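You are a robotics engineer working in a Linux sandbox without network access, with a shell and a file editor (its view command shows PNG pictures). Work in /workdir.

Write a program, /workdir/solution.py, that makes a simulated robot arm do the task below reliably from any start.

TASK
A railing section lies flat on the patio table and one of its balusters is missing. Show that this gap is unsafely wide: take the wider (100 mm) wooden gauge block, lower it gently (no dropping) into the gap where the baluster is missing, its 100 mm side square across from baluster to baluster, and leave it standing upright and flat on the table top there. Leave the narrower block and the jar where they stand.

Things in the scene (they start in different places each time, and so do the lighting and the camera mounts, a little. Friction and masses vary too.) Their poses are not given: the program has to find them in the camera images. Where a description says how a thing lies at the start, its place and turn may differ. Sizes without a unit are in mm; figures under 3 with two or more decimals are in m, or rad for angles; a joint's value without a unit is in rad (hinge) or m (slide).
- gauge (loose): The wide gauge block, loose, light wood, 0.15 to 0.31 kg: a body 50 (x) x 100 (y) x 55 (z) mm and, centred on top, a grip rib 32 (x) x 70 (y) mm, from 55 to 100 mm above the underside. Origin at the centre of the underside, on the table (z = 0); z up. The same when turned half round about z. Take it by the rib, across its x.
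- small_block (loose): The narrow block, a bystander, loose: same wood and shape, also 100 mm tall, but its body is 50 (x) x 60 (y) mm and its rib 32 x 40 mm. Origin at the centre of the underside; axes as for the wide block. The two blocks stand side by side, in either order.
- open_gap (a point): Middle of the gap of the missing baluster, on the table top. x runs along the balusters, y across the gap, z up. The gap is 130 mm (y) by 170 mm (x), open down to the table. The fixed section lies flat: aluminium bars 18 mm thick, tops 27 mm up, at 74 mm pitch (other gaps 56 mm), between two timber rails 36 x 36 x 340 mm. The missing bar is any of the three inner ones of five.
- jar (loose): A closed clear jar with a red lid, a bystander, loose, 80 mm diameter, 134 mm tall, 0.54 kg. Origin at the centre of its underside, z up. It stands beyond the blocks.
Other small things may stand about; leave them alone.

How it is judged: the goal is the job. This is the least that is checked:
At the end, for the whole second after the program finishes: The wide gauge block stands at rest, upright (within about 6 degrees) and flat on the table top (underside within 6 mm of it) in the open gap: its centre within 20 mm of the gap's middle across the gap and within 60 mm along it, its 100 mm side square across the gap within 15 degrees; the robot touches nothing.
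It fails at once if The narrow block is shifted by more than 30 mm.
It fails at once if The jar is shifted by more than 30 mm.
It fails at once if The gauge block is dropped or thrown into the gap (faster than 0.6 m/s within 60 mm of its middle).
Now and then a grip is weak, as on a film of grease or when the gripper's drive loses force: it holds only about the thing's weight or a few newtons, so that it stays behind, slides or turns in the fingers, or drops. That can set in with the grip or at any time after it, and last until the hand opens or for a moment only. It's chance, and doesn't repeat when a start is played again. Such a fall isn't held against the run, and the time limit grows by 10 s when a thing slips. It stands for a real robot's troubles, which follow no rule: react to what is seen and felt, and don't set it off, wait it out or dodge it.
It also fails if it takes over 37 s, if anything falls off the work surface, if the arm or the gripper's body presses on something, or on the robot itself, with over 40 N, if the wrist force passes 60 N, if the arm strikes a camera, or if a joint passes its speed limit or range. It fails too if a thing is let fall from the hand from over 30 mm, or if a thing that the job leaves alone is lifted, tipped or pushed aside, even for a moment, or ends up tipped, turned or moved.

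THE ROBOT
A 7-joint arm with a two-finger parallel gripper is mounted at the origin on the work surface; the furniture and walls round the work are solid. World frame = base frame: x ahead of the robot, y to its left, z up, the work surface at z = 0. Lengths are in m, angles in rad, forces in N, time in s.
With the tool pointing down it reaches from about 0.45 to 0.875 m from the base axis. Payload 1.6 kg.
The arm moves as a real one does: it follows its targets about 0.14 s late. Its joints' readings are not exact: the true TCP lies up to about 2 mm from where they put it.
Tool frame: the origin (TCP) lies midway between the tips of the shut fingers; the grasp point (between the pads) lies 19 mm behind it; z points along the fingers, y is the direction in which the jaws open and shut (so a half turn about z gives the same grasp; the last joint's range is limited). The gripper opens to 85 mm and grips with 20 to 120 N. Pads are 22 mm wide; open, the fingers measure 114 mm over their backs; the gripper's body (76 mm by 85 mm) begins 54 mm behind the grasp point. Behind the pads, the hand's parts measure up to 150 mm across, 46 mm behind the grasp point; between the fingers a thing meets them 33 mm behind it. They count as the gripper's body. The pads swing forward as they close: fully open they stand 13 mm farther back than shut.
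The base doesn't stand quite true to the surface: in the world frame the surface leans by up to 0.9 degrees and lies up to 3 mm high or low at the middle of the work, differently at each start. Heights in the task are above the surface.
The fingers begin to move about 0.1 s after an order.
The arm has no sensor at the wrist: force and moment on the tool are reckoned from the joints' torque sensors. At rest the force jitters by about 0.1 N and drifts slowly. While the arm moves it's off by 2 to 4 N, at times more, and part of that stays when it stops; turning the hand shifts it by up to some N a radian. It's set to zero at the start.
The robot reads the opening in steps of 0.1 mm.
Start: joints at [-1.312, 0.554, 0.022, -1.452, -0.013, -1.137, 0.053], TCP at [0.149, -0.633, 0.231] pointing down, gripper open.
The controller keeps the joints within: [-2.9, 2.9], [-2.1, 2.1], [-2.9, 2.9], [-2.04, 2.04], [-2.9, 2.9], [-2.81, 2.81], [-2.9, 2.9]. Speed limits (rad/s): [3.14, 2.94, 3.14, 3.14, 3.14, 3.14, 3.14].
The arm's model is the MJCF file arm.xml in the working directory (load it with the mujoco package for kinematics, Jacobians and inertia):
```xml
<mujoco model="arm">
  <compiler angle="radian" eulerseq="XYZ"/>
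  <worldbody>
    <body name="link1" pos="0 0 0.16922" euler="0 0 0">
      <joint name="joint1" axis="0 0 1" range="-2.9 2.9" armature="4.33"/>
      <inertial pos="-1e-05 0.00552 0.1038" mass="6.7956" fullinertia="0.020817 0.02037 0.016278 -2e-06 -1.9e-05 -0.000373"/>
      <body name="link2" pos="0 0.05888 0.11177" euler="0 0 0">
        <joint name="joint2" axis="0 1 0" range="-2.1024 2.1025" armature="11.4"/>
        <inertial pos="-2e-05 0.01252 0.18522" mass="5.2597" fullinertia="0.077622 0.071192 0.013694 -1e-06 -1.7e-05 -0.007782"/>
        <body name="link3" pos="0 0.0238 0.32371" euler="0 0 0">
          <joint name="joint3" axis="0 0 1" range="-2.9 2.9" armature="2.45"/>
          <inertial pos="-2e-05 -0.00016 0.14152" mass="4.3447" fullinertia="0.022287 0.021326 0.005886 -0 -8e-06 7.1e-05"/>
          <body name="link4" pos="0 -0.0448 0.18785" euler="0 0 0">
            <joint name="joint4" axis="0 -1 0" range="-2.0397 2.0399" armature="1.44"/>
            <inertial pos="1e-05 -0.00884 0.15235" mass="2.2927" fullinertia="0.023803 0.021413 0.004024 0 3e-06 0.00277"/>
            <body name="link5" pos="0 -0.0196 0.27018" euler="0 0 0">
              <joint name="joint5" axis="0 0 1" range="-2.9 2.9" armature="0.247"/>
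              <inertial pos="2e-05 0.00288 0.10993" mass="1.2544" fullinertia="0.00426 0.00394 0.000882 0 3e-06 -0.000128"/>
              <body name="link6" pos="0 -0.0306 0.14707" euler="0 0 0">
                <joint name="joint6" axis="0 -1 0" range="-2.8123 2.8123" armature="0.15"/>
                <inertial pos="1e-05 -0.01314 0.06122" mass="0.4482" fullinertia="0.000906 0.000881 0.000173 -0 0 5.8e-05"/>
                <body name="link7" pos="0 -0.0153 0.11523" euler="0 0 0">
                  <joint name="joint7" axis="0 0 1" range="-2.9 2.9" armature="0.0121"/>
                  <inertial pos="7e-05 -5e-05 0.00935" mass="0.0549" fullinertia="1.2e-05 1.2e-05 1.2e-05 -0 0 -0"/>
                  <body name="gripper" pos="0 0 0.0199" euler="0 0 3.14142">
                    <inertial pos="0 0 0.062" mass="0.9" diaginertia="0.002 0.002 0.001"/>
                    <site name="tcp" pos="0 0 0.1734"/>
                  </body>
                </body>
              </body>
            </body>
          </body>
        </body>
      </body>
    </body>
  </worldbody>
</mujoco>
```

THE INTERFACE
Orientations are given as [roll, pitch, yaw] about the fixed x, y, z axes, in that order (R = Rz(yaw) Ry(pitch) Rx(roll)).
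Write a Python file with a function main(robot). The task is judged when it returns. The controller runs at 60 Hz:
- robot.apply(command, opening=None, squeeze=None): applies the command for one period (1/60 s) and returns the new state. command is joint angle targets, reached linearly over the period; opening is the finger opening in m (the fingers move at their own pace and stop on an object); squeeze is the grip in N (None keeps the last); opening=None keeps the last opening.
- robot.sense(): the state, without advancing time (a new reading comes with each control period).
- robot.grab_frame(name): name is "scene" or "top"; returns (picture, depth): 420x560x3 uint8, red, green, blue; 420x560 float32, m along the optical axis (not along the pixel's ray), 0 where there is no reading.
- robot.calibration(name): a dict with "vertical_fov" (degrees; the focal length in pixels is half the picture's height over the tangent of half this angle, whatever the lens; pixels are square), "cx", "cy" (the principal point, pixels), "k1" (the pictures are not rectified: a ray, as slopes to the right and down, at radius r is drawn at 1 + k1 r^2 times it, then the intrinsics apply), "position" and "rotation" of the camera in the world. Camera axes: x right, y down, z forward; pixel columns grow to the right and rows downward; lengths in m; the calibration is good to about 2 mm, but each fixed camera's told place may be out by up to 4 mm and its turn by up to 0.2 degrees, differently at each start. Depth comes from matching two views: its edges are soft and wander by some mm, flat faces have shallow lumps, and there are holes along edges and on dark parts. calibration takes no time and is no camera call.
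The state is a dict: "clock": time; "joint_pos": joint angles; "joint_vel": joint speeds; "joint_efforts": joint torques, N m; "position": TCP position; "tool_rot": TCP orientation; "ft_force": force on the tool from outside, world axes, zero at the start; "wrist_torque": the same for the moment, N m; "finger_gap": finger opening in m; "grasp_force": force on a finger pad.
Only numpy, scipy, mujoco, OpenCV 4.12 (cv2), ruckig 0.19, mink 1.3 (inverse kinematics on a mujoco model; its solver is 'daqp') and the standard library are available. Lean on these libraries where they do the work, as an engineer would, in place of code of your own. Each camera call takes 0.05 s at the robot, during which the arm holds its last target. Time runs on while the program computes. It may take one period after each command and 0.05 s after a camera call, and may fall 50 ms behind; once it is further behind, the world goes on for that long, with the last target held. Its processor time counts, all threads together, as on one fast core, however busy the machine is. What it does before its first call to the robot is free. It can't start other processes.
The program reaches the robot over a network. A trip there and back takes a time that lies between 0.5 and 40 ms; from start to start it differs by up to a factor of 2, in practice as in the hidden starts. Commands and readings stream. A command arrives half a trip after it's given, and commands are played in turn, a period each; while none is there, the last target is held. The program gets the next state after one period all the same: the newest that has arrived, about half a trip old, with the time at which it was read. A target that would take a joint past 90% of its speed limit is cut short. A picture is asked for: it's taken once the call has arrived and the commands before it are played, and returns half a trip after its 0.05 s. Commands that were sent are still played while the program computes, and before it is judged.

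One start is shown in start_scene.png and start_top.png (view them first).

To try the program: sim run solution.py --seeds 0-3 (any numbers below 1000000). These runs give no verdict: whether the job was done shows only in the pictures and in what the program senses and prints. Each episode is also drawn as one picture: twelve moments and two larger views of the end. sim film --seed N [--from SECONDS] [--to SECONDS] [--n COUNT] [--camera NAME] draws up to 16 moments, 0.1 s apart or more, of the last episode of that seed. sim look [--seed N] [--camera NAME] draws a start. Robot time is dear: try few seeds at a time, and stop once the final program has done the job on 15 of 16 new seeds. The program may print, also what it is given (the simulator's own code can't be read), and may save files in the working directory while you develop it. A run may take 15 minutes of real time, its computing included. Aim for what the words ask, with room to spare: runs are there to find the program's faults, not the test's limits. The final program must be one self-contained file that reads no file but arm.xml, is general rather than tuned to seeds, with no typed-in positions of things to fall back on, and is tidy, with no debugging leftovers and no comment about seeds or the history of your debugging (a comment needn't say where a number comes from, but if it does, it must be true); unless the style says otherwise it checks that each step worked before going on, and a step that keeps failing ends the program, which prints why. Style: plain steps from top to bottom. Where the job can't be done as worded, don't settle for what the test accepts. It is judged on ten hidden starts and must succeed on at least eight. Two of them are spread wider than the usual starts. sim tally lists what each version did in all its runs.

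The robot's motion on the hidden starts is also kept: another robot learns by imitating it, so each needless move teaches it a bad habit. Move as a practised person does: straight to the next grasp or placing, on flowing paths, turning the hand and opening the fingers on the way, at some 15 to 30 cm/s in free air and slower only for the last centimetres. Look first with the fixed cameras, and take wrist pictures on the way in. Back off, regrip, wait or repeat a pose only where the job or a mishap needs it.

View /workdir/start_scene.png

View /workdir/start_top.png

```bash
cd /workdir; ls -la; cat arm.xml | head -5; sim --help; sim run --help; which python python3
```

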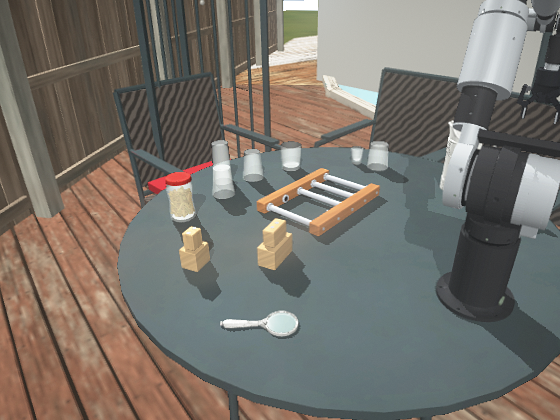

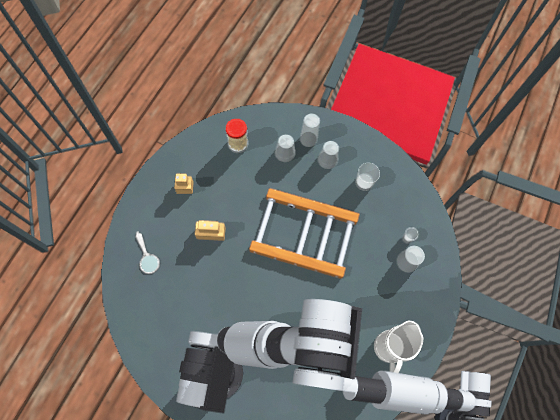

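```text
total 768
drwxr-xr-x  3 agent agent   4096 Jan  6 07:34 .
drwxr-xr-x 23 root  root    4096 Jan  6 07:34 ..
-rw-r--r--  1 agent agent   2410 Jan  1  1970 arm.xml
drwxr-xr-x  2 agent agent   4096 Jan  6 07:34 pics
-rw-r--r--  1 agent agent 354775 Jan  1  1970 start_scene.png
-rw-r--r--  1 agent agent 409922 Jan  1  1970 start_top.png
<mujoco model="arm">
  <compiler angle="radian" eulerseq="XYZ"/>
  <worldbody>
    <body name="link1" pos="0 0 0.16922" euler="0 0 0">
      <joint name="joint1" axis="0 0 1" range="-2.9 2.9" armature="4.33"/>
usage: sim [-h] {run,look,film,tally} ...

positional arguments:
  {run,look,film,tally}

options:
  -h, --help            show this help message and exit
usage: sim run [-h] [--seeds SEEDS] [--film] program

positional arguments:
  program

options:
  -h, --help     show this help message and exit
  --seeds SEEDS
  --film
/bin/python
/bin/python3
```

```bash
cd /workdir; mkdir -p data; cat > cap.py <<'E'
import numpy as np, pickle, time, os
def main(robot):
    d={}
    s=robot.sense(); d['s']=s
    for n in ('top','scene'):
        d[n]=[robot.grab_frame(n) for _ in range(2)]; d[n+'_cal']=robot.calibration(n)
    print(s, d['top_cal'], d['scene_cal'], robot.sense()['clock'])
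    pickle.dump(d,open('/workdir/data/%d.pkl'%time.time_ns(),'wb'))
E
sim run cap.py --seeds 0-7; ls data pics; sim look --help; nproc; python -c "import matplotlib"
```

```text
seed 0: ran (1.64 s)
  peaks (forces smoothed over 0.04 s; joint_speed as a share of its limit): {'wrist_N': 0.02, 'joint_speed': 0.0}
  printed:
    {'clock': 0.0, 'joint_pos': array([-1.31180748,  0.55436578,  0.02249187, -1.45253082, -0.01292248,
           -1.13660542,  0.05282575]), 'joint_vel': array([-0.00239567, -0.00112568, -0.00193301, -0.00039541,  0.00097974,
            0.00287121,  0.00021842]), 'joint_efforts': array([-1.44519050e-01, -4.08949402e+01, -1.68822242e+00,  1.27193557e+01,
           -5.36098892e-01,  1.00287130e-03,  7.88892676e-03]), 'position': array([ 0.14862735, -0.63223213,  0.2304437 ]), 'tool_rot': array([-3.14156028e+00,  1.76765889e-03, -1.33987496e+00]), 'ft_force': array([0., 0., 0.]), 'wrist_torque': array([-0.001766  , -0.00114232, -0.00265635]), 'grasp_force': 0.0, 'finger_gap': 0.085426} {'vertical_fov': 45.57242217796159, 'cx': 267.19065455198296, 'cy': 207.22030542031212, 'k1': -0.1050418418479147, 'position': array([ 0.06932725, -0.15556563,  1.70762434]), 'rotation': array([-2.8056928 ,  0.00590894, -1.13615598])} {'vertical_fov': 53.027970949612744, 'cx': 280.2068036088681, 'cy': 212.47289832467996, 'k1': -0.08184103114277988, 'position': array([-0.24903076,  0.77833298,  0.63113265]), 'rotation': array([-2.07701996,  0.0298756 , -2.30713936])} 0.325
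seed 1: ran (1.64 s)
  peaks (forces smoothed over 0.04 s; joint_speed as a share of its limit): {'wrist_N': 0.02, 'joint_speed': 0.0}
  printed:
    {'clock': 0.0, 'joint_pos': array([-1.31182019,  0.55438495,  0.02246152, -1.45154841, -0.01292213,
           -1.13656061,  0.05279331]), 'joint_vel': array([-0.0018075 , -0.00014698,  0.00222145,  0.00201869,  0.00145681,
            0.00212698,  0.00096383]), 'joint_efforts': array([ 4.86853282e-01, -4.11141314e+01, -1.48924697e+00,  1.43048130e+01,
           -5.01900798e-01, -4.32386756e-03,  7.70222552e-03]), 'position': array([ 0.14873168, -0.63270672,  0.23080432]), 'tool_rot': array([-3.14152774e+00,  7.60403729e-04, -1.33989277e+00]), 'ft_force': array([0., 0., 0.]), 'wrist_torque': array([ 0.00262131, -0.00599744,  0.0017744 ]), 'grasp_force': 0.0, 'finger_gap': 0.085426} {'vertical_fov': 45.57242217796159, 'cx': 267.19065455198296, 'cy': 207.22030542031212, 'k1': -0.1050418418479147, 'position': array([ 0.0923361 , -0.15134473,  1.71015002]), 'rotation': array([-2.83886783,  0.01271746, -1.15321055])} {'vertical_fov': 53.027970949612744, 'cx': 280.2068036088681, 'cy': 212.47289832467996, 'k1': -0.08184103114277988, 'position': array([-0.22604198,  0.80189595,  0.63637942]), 'rotation': array([-2.08133131, -0.00451547, -2.27089054])} 0.325
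seed 2: ran (1.63 s)
  peaks (forces smoothed over 0.04 s; joint_speed as a share of its limit): {'wrist_N': 0.02, 'joint_speed': 0.0}
  printed:
    {'clock': 0.0, 'joint_pos': array([-1.31176187,  0.55438183,  0.02248001, -1.45153356, -0.01293503,
           -1.13654956,  0.05280396]), 'joint_vel': array([ 0.00142845,  0.00079854,  0.00137953, -0.00137479,  0.00108075,
            0.00062342,  0.00014416]), 'joint_efforts': array([-2.89392553e-01, -4.08574412e+01, -1.74072480e+00,  1.43506463e+01,
           -5.40344697e-01,  7.80769608e-03, -1.33991629e-03]), 'position': array([ 0.14877884, -0.63270844,  0.23081151]), 'tool_rot': array([-3.14152834e+00,  7.31068063e-04, -1.33982412e+00]), 'ft_force': array([0., 0., 0.]), 'wrist_torque': array([ 0.00066017,  0.00344414, -0.00187581]), 'grasp_force': 0.0, 'finger_gap': 0.085426} {'vertical_fov': 45.57242217796159, 'cx': 267.19065455198296, 'cy': 207.22030542031212, 'k1': -0.1050418418479147, 'position': array([ 0.0510888 , -0.1773016 ,  1.72587472]), 'rotation': array([-2.80691399,  0.01858738, -1.15883704])} {'vertical_fov': 53.027970949612744, 'cx': 280.2068036088681, 'cy': 212.47289832467996, 'k1': -0.08184103114277988, 'position': array([-0.25489452,  0.77505664,  0.63741587]), 'rotation': array([-2.08124285,  0.00718795, -2.27967359])} 0.3167
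seed 3: ran (1.62 s)
  peaks (forces smoothed over 0.04 s; joint_speed as a share of its limit): {'wrist_N': 0.02, 'joint_speed': 0.0}
  printed:
    {'clock': 0.0, 'joint_pos': array([-1.31176168,  0.55438432,  0.02246715, -1.45153524, -0.01289297,
           -1.13656967,  0.05280924]), 'joint_vel': array([ 2.59989162e-04,  1.26800856e-03, -4.04375748e-05, -1.13379479e-03,
            2.33613669e-04, -1.01066815e-03,  2.89180400e-04]), 'joint_efforts': array([-9.08657243e-01, -4.11963231e+01, -1.90734234e+00,  1.42705997e+01,
           -5.56911259e-01, -4.68490317e-03,  9.51280691e-03]), 'position': array([ 0.14878057, -0.63269832,  0.2308082 ]), 'tool_rot': array([-3.14149822e+00,  7.57134591e-04, -1.33985782e+00]), 'ft_force': array([0., 0., 0.]), 'wrist_torque': array([-0.0017446 , -0.00242531, -0.00370871]), 'grasp_force': 0.0, 'finger_gap': 0.085426} {'vertical_fov': 45.57242217796159, 'cx': 267.19065455198296, 'cy': 207.22030542031212, 'k1': -0.1050418418479147, 'position': array([ 0.04551473, -0.16729602,  1.71457567]), 'rotation': array([-2.80502337e+00,  4.56637459e-05, -1.12027974e+00])} {'vertical_fov': 53.027970949612744, 'cx': 280.2068036088681, 'cy': 212.47289832467996, 'k1': -0.08184103114277988, 'position': array([-0.25370575,  0.79016613,  0.62540378]), 'rotation': array([-2.06297562, -0.00832582, -2.262095  ])} 0.3
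seed 4: ran (1.62 s)
  peaks (forces smoothed over 0.04 s; joint_speed as a share of its limit): {'wrist_N': 0.02, 'joint_speed': 0.0}
  printed:
    {'clock': 0.0, 'joint_pos': array([-1.31181178,  0.55372568,  0.02246925, -1.45152409, -0.01291798,
           -1.13656994,  0.05277358]), 'joint_vel': array([-6.86124033e-04, -1.02835913e-03, -1.06213526e-03,  6.96831509e-04,
            9.34601281e-04, -2.11715008e-04, -5.35537694e-05]), 'joint_efforts': array([ 3.86402630e-01, -4.56670941e+01, -1.55223193e+00,  1.42813543e+01,
           -5.16216561e-01,  2.24731960e-03, -3.44894594e-03]), 'position': array([ 0.14875334, -0.63274499,  0.23124128]), 'tool_rot': array([-3.14150077e+00,  8.67280242e-05, -1.33986008e+00]), 'ft_force': array([0., 0., 0.]), 'wrist_torque': array([ 0.00688863, -0.0049477 ,  0.0073976 ]), 'grasp_force': 0.0, 'finger_gap': 0.085426} {'vertical_fov': 45.57242217796159, 'cx': 267.19065455198296, 'cy': 207.22030542031212, 'k1': -0.1050418418479147, 'position': array([ 0.08793413, -0.14973911,  1.70936241]), 'rotation': array([-2.82007378,  0.01092805, -1.18886955])} {'vertical_fov': 53.027970949612744, 'cx': 280.2068036088681, 'cy': 212.47289832467996, 'k1': -0.08184103114277988, 'position': array([-0.23186454,  0.80603052,  0.65514241]), 'rotation': array([-2.08946762, -0.01415744, -2.2833873 ])} 0.3083
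seed 5: ran (1.6 s)
  peaks (forces smoothed over 0.04 s; joint_speed as a share of its limit): {'wrist_N': 0.02, 'joint_speed': 0.0}
  printed:
    {'clock': 0.0, 'joint_pos': array([-1.31177939,  0.55436111,  0.02247098, -1.45256202, -0.01291116,
           -1.13659302,  0.05276861]), 'joint_vel': array([-1.12155851e-03, -1.95910445e-03,  7.41287695e-04,  9.48308128e-05,
            8.88272119e-04, -2.71593972e-03, -1.31118491e-03]), 'joint_efforts': array([-2.19036860e-01, -4.07318909e+01, -1.69171257e+00,  1.27411680e+01,
           -5.42961994e-01,  9.66734499e-03,  1.13915854e-02]), 'position': array([ 0.14863306, -0.63221756,  0.23043558]), 'tool_rot': array([-3.14156162e+00,  1.78200572e-03, -1.33981190e+00]), 'ft_force': array([0., 0., 0.]), 'wrist_torque': array([-0.00058217,  0.00155828,  0.00249794]), 'grasp_force': 0.0, 'finger_gap': 0.085426} {'vertical_fov': 45.57242217796159, 'cx': 267.19065455198296, 'cy': 207.22030542031212, 'k1': -0.1050418418479147, 'position': array([ 0.04718708, -0.17598688,  1.72683125]), 'rotation': array([-2.80159214,  0.01797294, -1.17058954])} {'vertical_fov': 53.027970949612744, 'cx': 280.2068036088681, 'cy': 212.47289832467996, 'k1': -0.08184103114277988, 'position': array([-0.24307204,  0.80187034,  0.63318648]), 'rotation': array([-2.05388793,  0.02112497, -2.27520166])} 0.2917
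seed 6: ran (1.66 s)
  peaks (forces smoothed over 0.04 s; joint_speed as a share of its limit): {'wrist_N': 0.02, 'joint_speed': 0.0}
  printed:
    {'clock': 0.0, 'joint_pos': array([-1.31183216,  0.55370348,  0.02246366, -1.45254067, -0.01294462,
           -1.13655052,  0.05279715]), 'joint_vel': array([ 0.00014867, -0.00116548, -0.00080391,  0.00128916,  0.00026155,
           -0.00203751,  0.00034099]), 'joint_efforts': array([ 3.65848165e-01, -4.54278602e+01, -1.52251224e+00,  1.27042039e+01,
           -5.22036432e-01,  1.96590490e-03,  1.78853138e-03]), 'position': array([ 0.14860153, -0.63228367,  0.23087236]), 'tool_rot': array([-3.14157412e+00,  1.05915523e-03, -1.33988559e+00]), 'ft_force': array([0., 0., 0.]), 'wrist_torque': array([0.00303061, 0.00110287, 0.00140562]), 'grasp_force': 0.0, 'finger_gap': 0.085426} {'vertical_fov': 45.57242217796159, 'cx': 267.19065455198296, 'cy': 207.22030542031212, 'k1': -0.1050418418479147, 'position': array([ 0.07390411, -0.17744896,  1.73749515]), 'rotation': array([-2.82484834e+00, -1.39828420e-03, -1.09451761e+00])} {'vertical_fov': 53.027970949612744, 'cx': 280.2068036088681, 'cy': 212.47289832467996, 'k1': -0.08184103114277988, 'position': array([-0.22492852,  0.80805623,  0.66101406]), 'rotation': array([-2.07986631,  0.0141009 , -2.29738207])} 0.3417
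seed 7: ran (1.66 s)
  peaks (forces smoothed over 0.04 s; joint_speed as a share of its limit): {'wrist_N': 0.02, 'joint_speed': 0.0}
  printed:
    {'clock': 0.0, 'joint_pos': array([-1.31178674,  0.55372362,  0.02246784, -1.45256864, -0.01291245,
           -1.13658792,  0.0527961 ]), 'joint_vel': array([ 0.00011148,  0.00012228,  0.0018476 , -0.00138199,  0.00101828,
            0.00086002, -0.00073298]), 'joint_efforts': array([-6.82990026e-01, -4.52560785e+01, -1.80797681e+00,  1.27498727e+01,
           -5.53947205e-01, -1.69238247e-03,  8.52604817e-03]), 'position': array([ 0.14863406, -0.63224843,  0.23084716]), 'tool_rot': array([-3.14154664e+00,  1.14617772e-03, -1.33984877e+00]), 'ft_force': array([0., 0., 0.]), 'wrist_torque': array([-0.00369939,  0.00247742,  0.0067115 ]), 'grasp_force': 0.0, 'finger_gap': 0.085426} {'vertical_fov': 45.57242217796159, 'cx': 267.19065455198296, 'cy': 207.22030542031212, 'k1': -0.1050418418479147, 'position': array([ 0.06102572, -0.16343947,  1.69495373]), 'rotation': array([-2.81500455,  0.01416783, -1.1899792 ])} {'vertical_fov': 53.027970949612744, 'cx': 280.2068036088681, 'cy': 212.47289832467996, 'k1': -0.08184103114277988, 'position': array([-0.26696779,  0.78100562,  0.62461771]), 'rotation': array([-2.04329296,  0.02562621, -2.27747778])} 0.3417
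8 run
data:
1799220890698447136.pkl
1799220890830241431.pkl
1799220890890129513.pkl
1799220891059114454.pkl
1799220896608156913.pkl
1799220896690906332.pkl
1799220896753240127.pkl
1799220897625917511.pkl

pics:
usage: sim look [-h] [--seed SEED] [--camera CAMERA]

options:
  -h, --help       show this help message and exit
  --seed SEED
  --camera CAMERA
4
Traceback (most recent call last):
  File "<string>", line 1, in <module>
    import matplotlib
ModuleNotFoundError: No module named 'matplotlib'
```

```bash
cd /workdir; cat > v.py <<'E'
import pickle,glob,numpy as np,cv2
from scipy.spatial.transform import Rotation as Ro
D=[pickle.load(open(f,'rb')) for f in sorted(glob.glob('data/*.pkl'))]
def cloud(dep,c):
    h,w=dep.shape; f=h/2/np.tan(np.radians(c['vertical_fov'])/2)
    u,v=np.meshgrid(np.arange(w),np.arange(h)); x=(u-c['cx'])/f;y=(v-c['cy'])/f
    a,b=x,y
    for _ in range(10):
        k=1+c['k1']*(a*a+b*b);a,b=x/k,y/k
    return np.stack([a*dep,b*dep,dep],-1)@Ro.from_euler('xyz',c['rotation']).as_matrix().T+c['position']
if __name__=='__main__':
  for n in('top','scene'):
    cv2.imwrite(f'm_{n}.png',np.vstack([np.hstack([d[n][0][0][...,::-1] for d in D[i:i+3]+[D[0]]*(3-len(D[i:i+3]))]) for i in(0,3,6)]))
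  d=D[0];o=[]
  for n,sl in(('top',np.s_[100:320,120:440]),('scene',np.s_[120:340,120:440])):
    P=cloud(d[n][0][1],d[n+'_cal']); z=cv2.applyColorMap(np.clip((P[...,2]+.02)/.14*255,0,255).astype('u1'),cv2.COLORMAP_TURBO); z[d[n][0][1]==0]=0
    o.append(cv2.resize(np.hstack([d[n][0][0][...,::-1][sl],z[sl]]),None,fx=3,fy=3,interpolation=0))
  cv2.imwrite('z.png',np.vstack(o))
E
python v.py
```

View /workdir/m_top.png

View /workdir/m_scene.png

View /workdir/z.png

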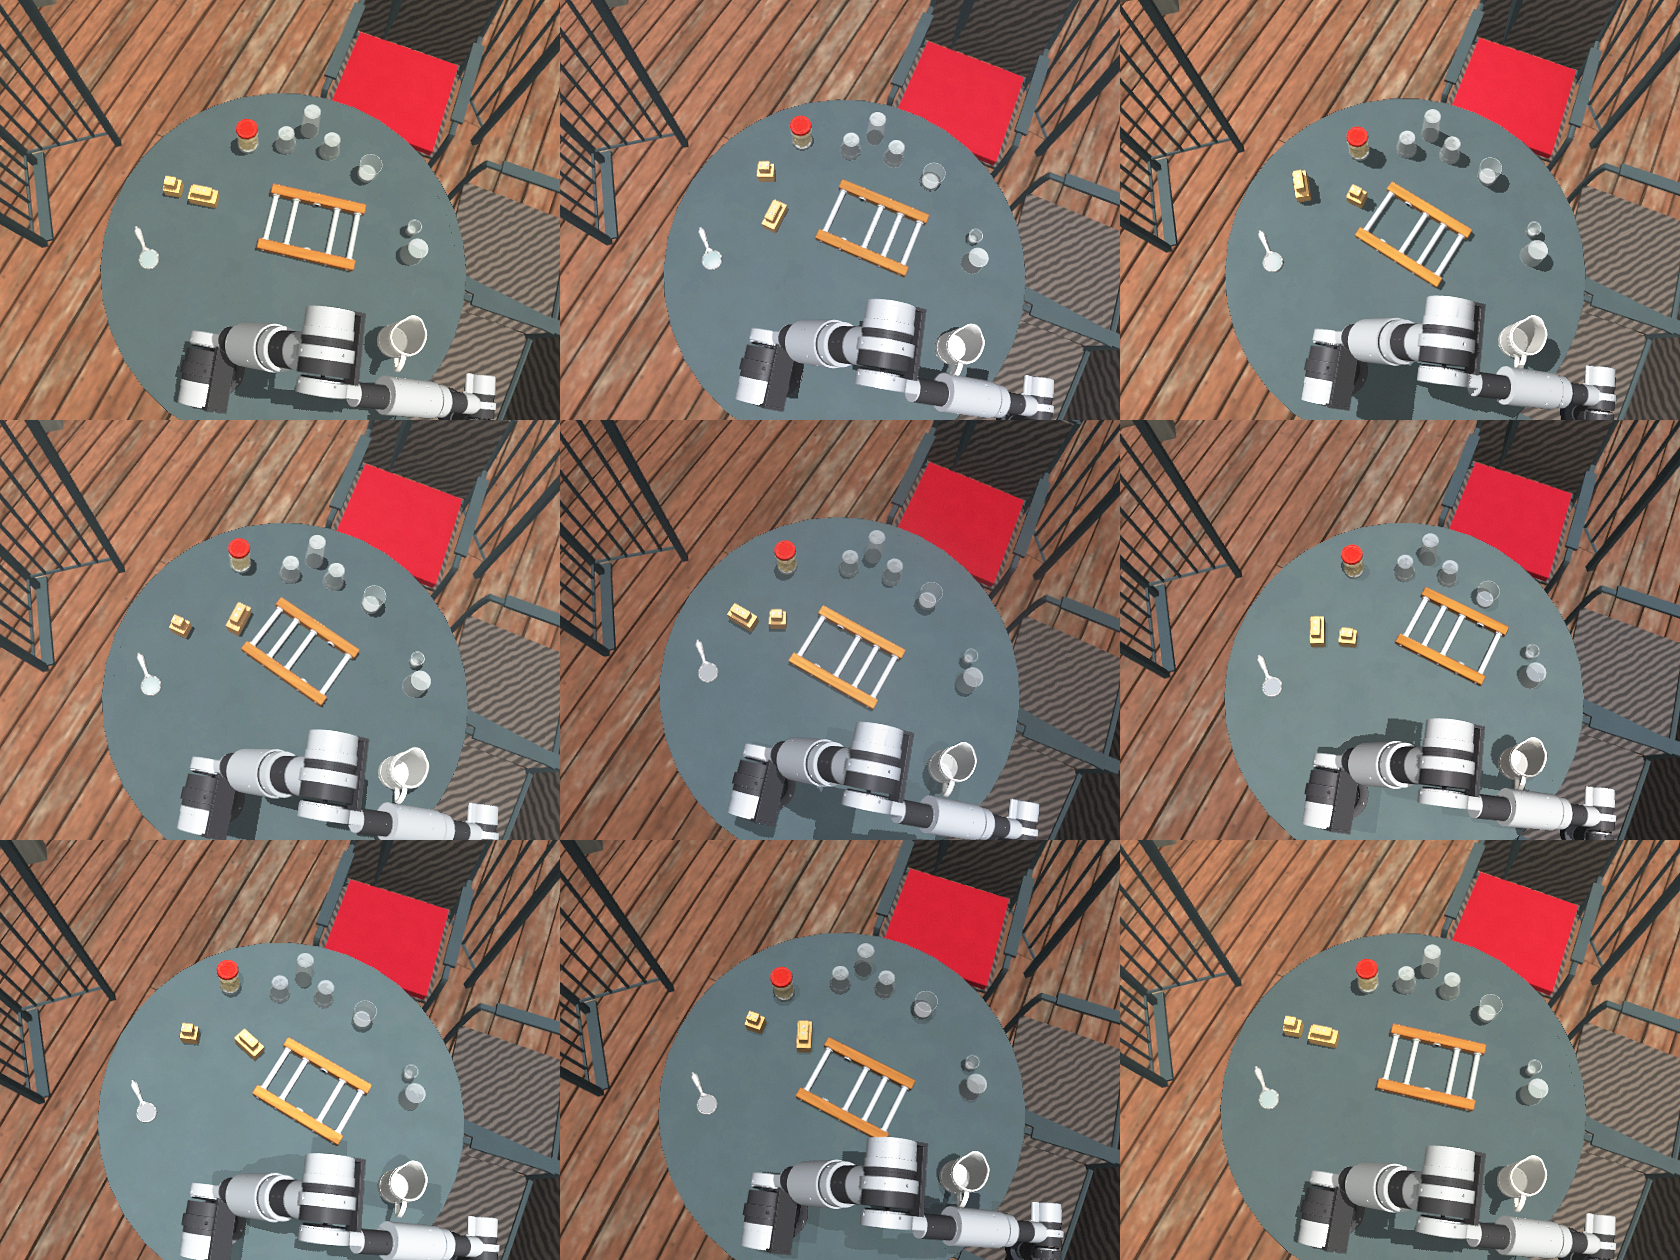

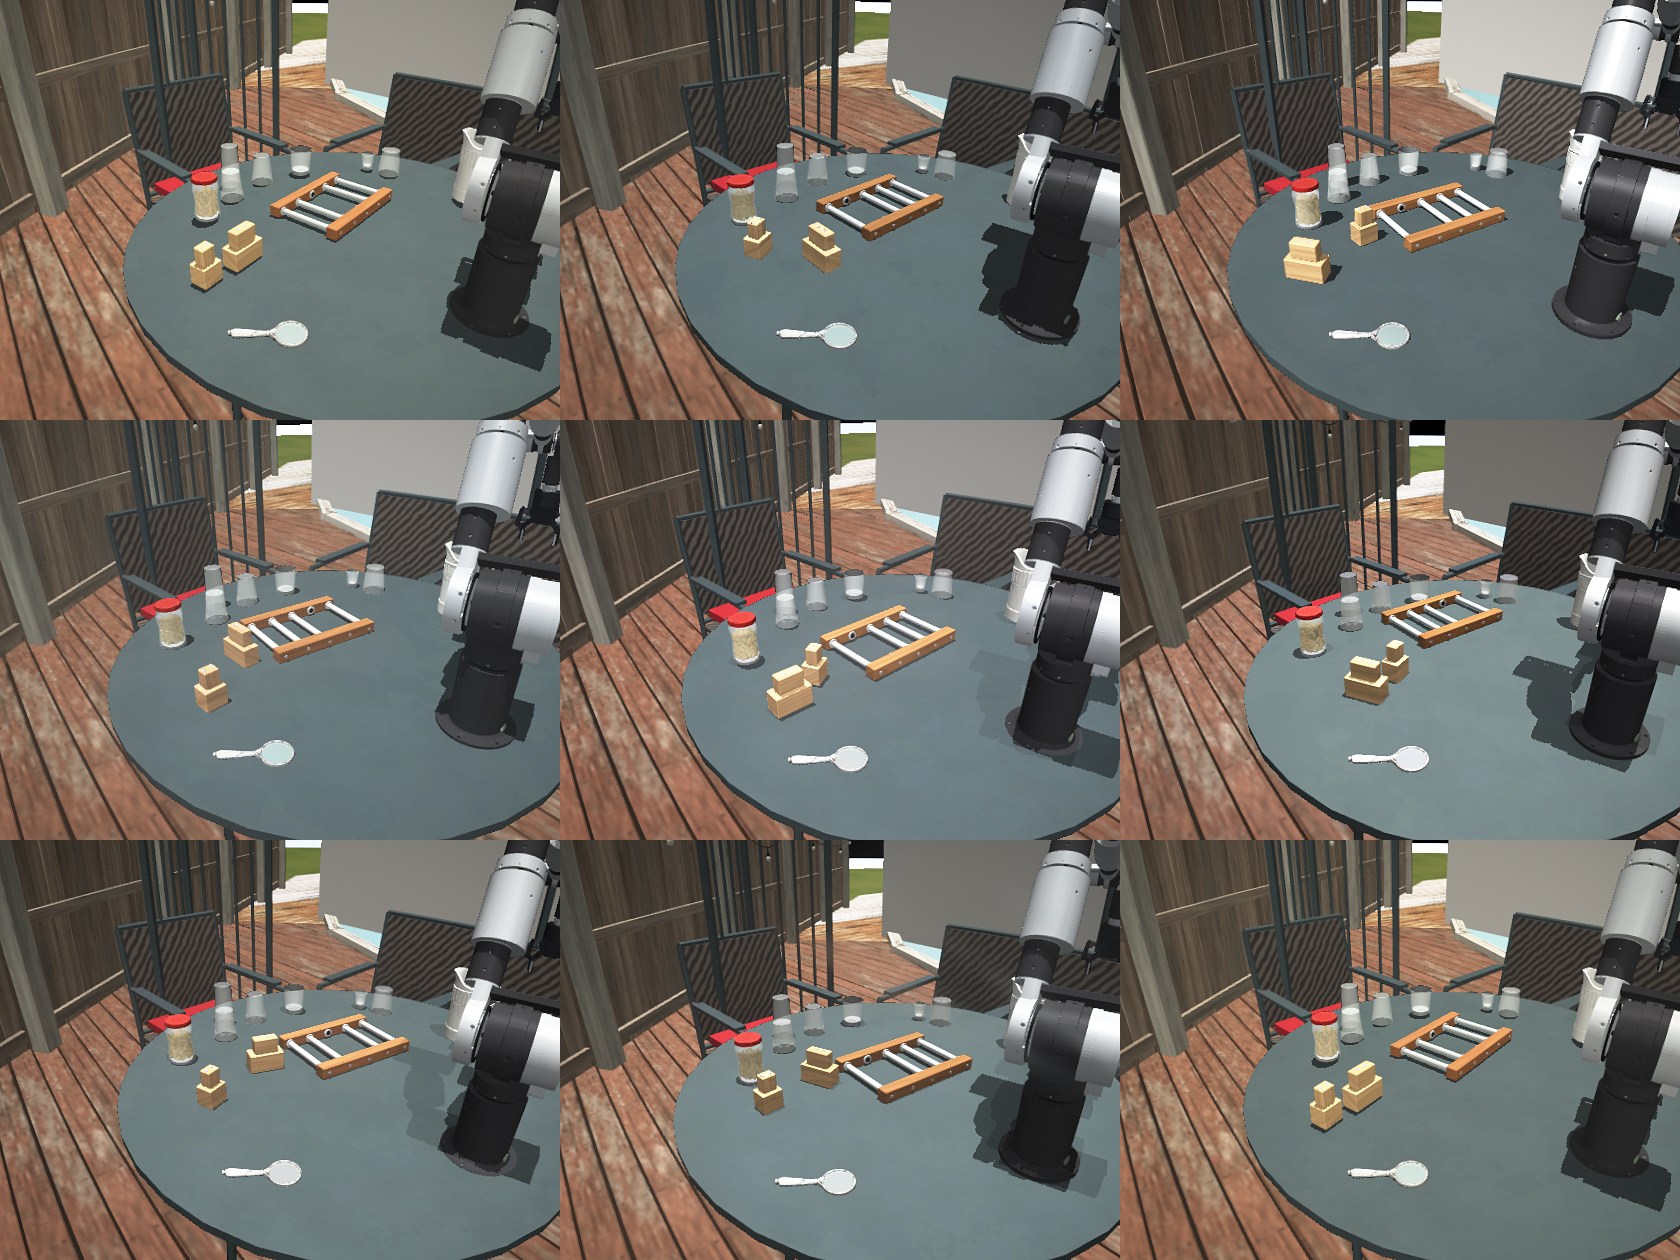

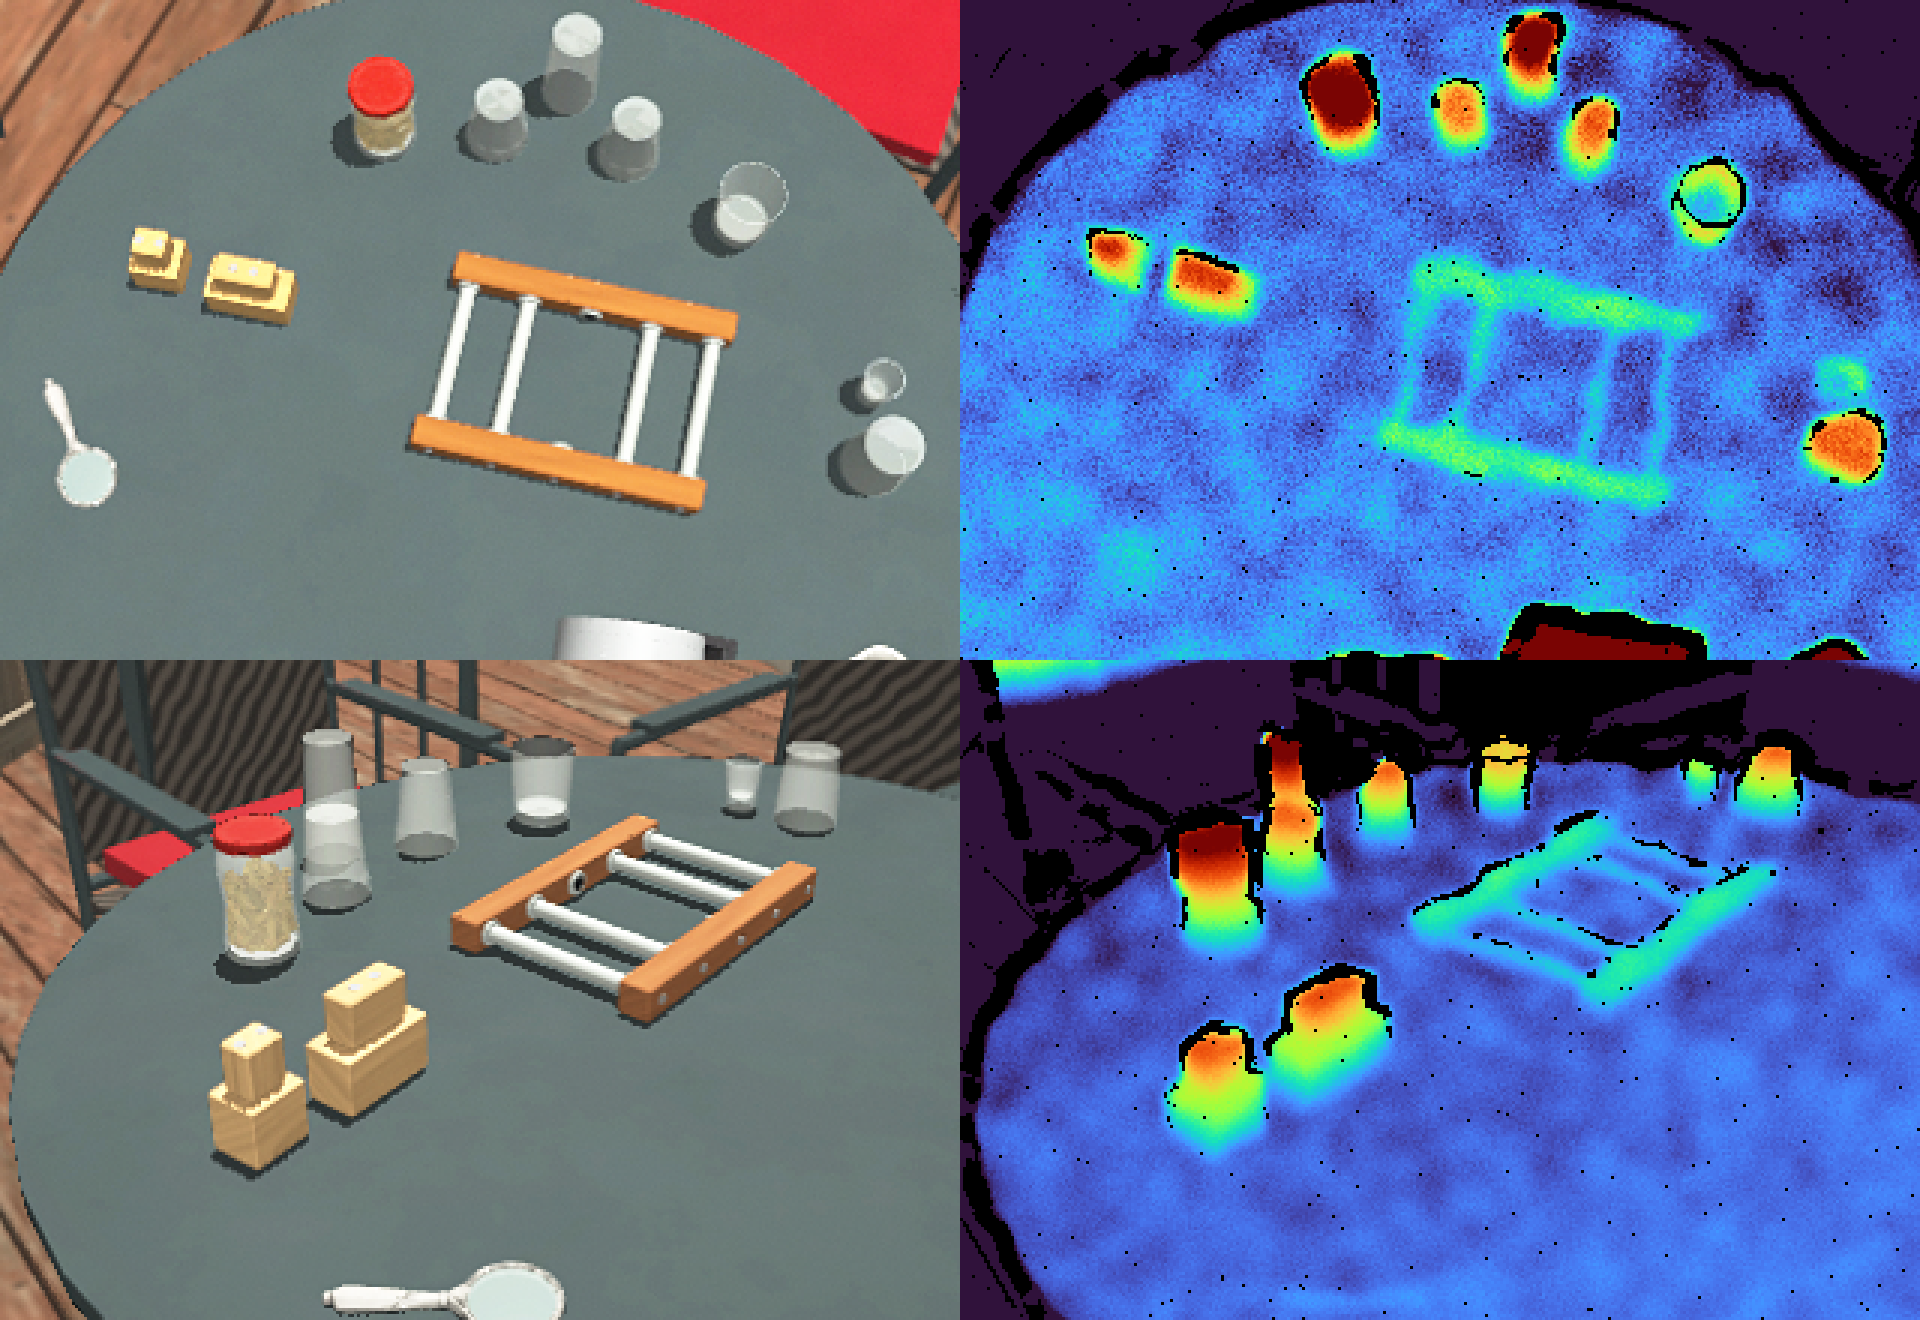

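```bash
cd /workdir; cat > v2.py <<'E'
from v import *
rows=[]
for d in D:
  out=[];pl=[]
  for n in('top','scene'):
    im,dep=d[n][0];P=cloud(dep,d[n+'_cal'])
    m=(dep>0)&(abs(P[...,2])<.03)&(np.hypot(P[...,0]-.45,P[...,1])<.45)
    Q=P[m];A=np.c_[Q[:,0]-.55,Q[:,1],np.ones(len(Q))];k=np.ones(len(Q),bool)
    for t in(.015,.01,.008,.008):
        c=np.linalg.lstsq(A[k],Q[k,2],rcond=None)[0];k=abs(A@c-Q[:,2])<t
    print(n,(c*1000).round(1),'sd',(np.std((A@c-Q[:,2])[k])*1000).round(1),'frame diff',np.std((d[n][1][1]-dep)[m&(d[n][1][1]>0)]).round(4),end=' | ')
    hsv=cv2.cvtColor(im,cv2.COLOR_RGB2HSV_FULL).astype(float)
    on=(P[...,2]>-.03)&(P[...,2]<.16)&(np.hypot(P[...,0]-.5,P[...,1])<.5)&(dep>0)&(hsv[...,1]>70)&(hsv[...,0]<50)
    H=np.histogram2d(hsv[on][:,1],hsv[on][:,0]*360/256,bins=[40,50],range=[[55,255],[0,70.3]])[0]
    out.append(cv2.resize(np.clip(np.log1p(H)*50,0,255).astype('u1'),None,fx=4,fy=5,interpolation=0))
  print();rows.append(np.vstack(out))
cv2.imwrite('h.png',np.hstack(rows))
d=D[0];Hm=np.zeros((300,300))
for n in('top','scene'):
    P=cloud(d[n][0][1],d[n+'_cal'])[d[n][0][1]>0];P=P[(P[:,2]<.35)&(P[:,2]>-.05)]
    i=((1.2-P[:,0])/.006).astype(int);j=((.9-P[:,1])/.006).astype(int);k=(i>=0)&(i<300)&(j>=0)&(j<300)
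    np.maximum.at(Hm,(i[k],j[k]),P[k,2]+.03)
im=cv2.resize(cv2.applyColorMap((Hm/.38*255).astype('u1'),cv2.COLORMAP_TURBO),None,fx=3,fy=3,interpolation=0)
cv2.circle(im,(450,600),325,(255,255,255));cv2.circle(im,(450+316,600-75),6,(255,255,255))
cv2.imwrite('hm.png',im)
P=cloud(d['top'][0][1],d['top_cal'])[315:370,378:430].reshape(-1,3);P=P[(P[:,2]>.05)&(P[:,2]<.3)];print(P.min(0),P.max(0))
E
python v2.py
```

View /workdir/h.png

View /workdir/hm.png

```text
top [-14.5  -2.7   1.1] sd 4.1 frame diff 0.0075 | scene [-10.4   0.   -4.6] sd 2.9 frame diff 0.0058 | 
top [18.3  1.2 -9.6] sd 4.2 frame diff 0.0077 | scene [17.5  1.2  3.7] sd 2.9 frame diff 0.0053 | 
top [  4.4  10.  -11. ] sd 4.1 frame diff 0.0079 | scene [ 7.2 14.6 -2.5] sd 2.9 frame diff 0.0057 | 
top [ 3.  10.3  0.9] sd 4.2 frame diff 0.0077 | scene [-1.9 11.4  2.1] sd 2.9 frame diff 0.0051 | 
top [-10.7   1.3   6.6] sd 4.2 frame diff 0.008 | scene [-11.7   1.6   7.8] sd 3.0 frame diff 0.0058 | 
top [  0.6   9.3 -14.4] sd 4.2 frame diff 0.0081 | scene [ 0.6 11.5  1.7] sd 2.9 frame diff 0.0055 | 
top [-10.7  -5.1   2.9] sd 4.0 frame diff 0.0077 | scene [-8.6 -2.6  4. ] sd 3.0 frame diff 0.0058 | 
top [ 9.5 14.4  6.4] sd 4.1 frame diff 0.0074 | scene [ 6.1 11.  -0.9] sd 3.0 frame diff 0.0054 | 
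[ 0.22090535 -0.56304707  0.05078541] [ 0.3835481  -0.42998497  0.21007292]
```

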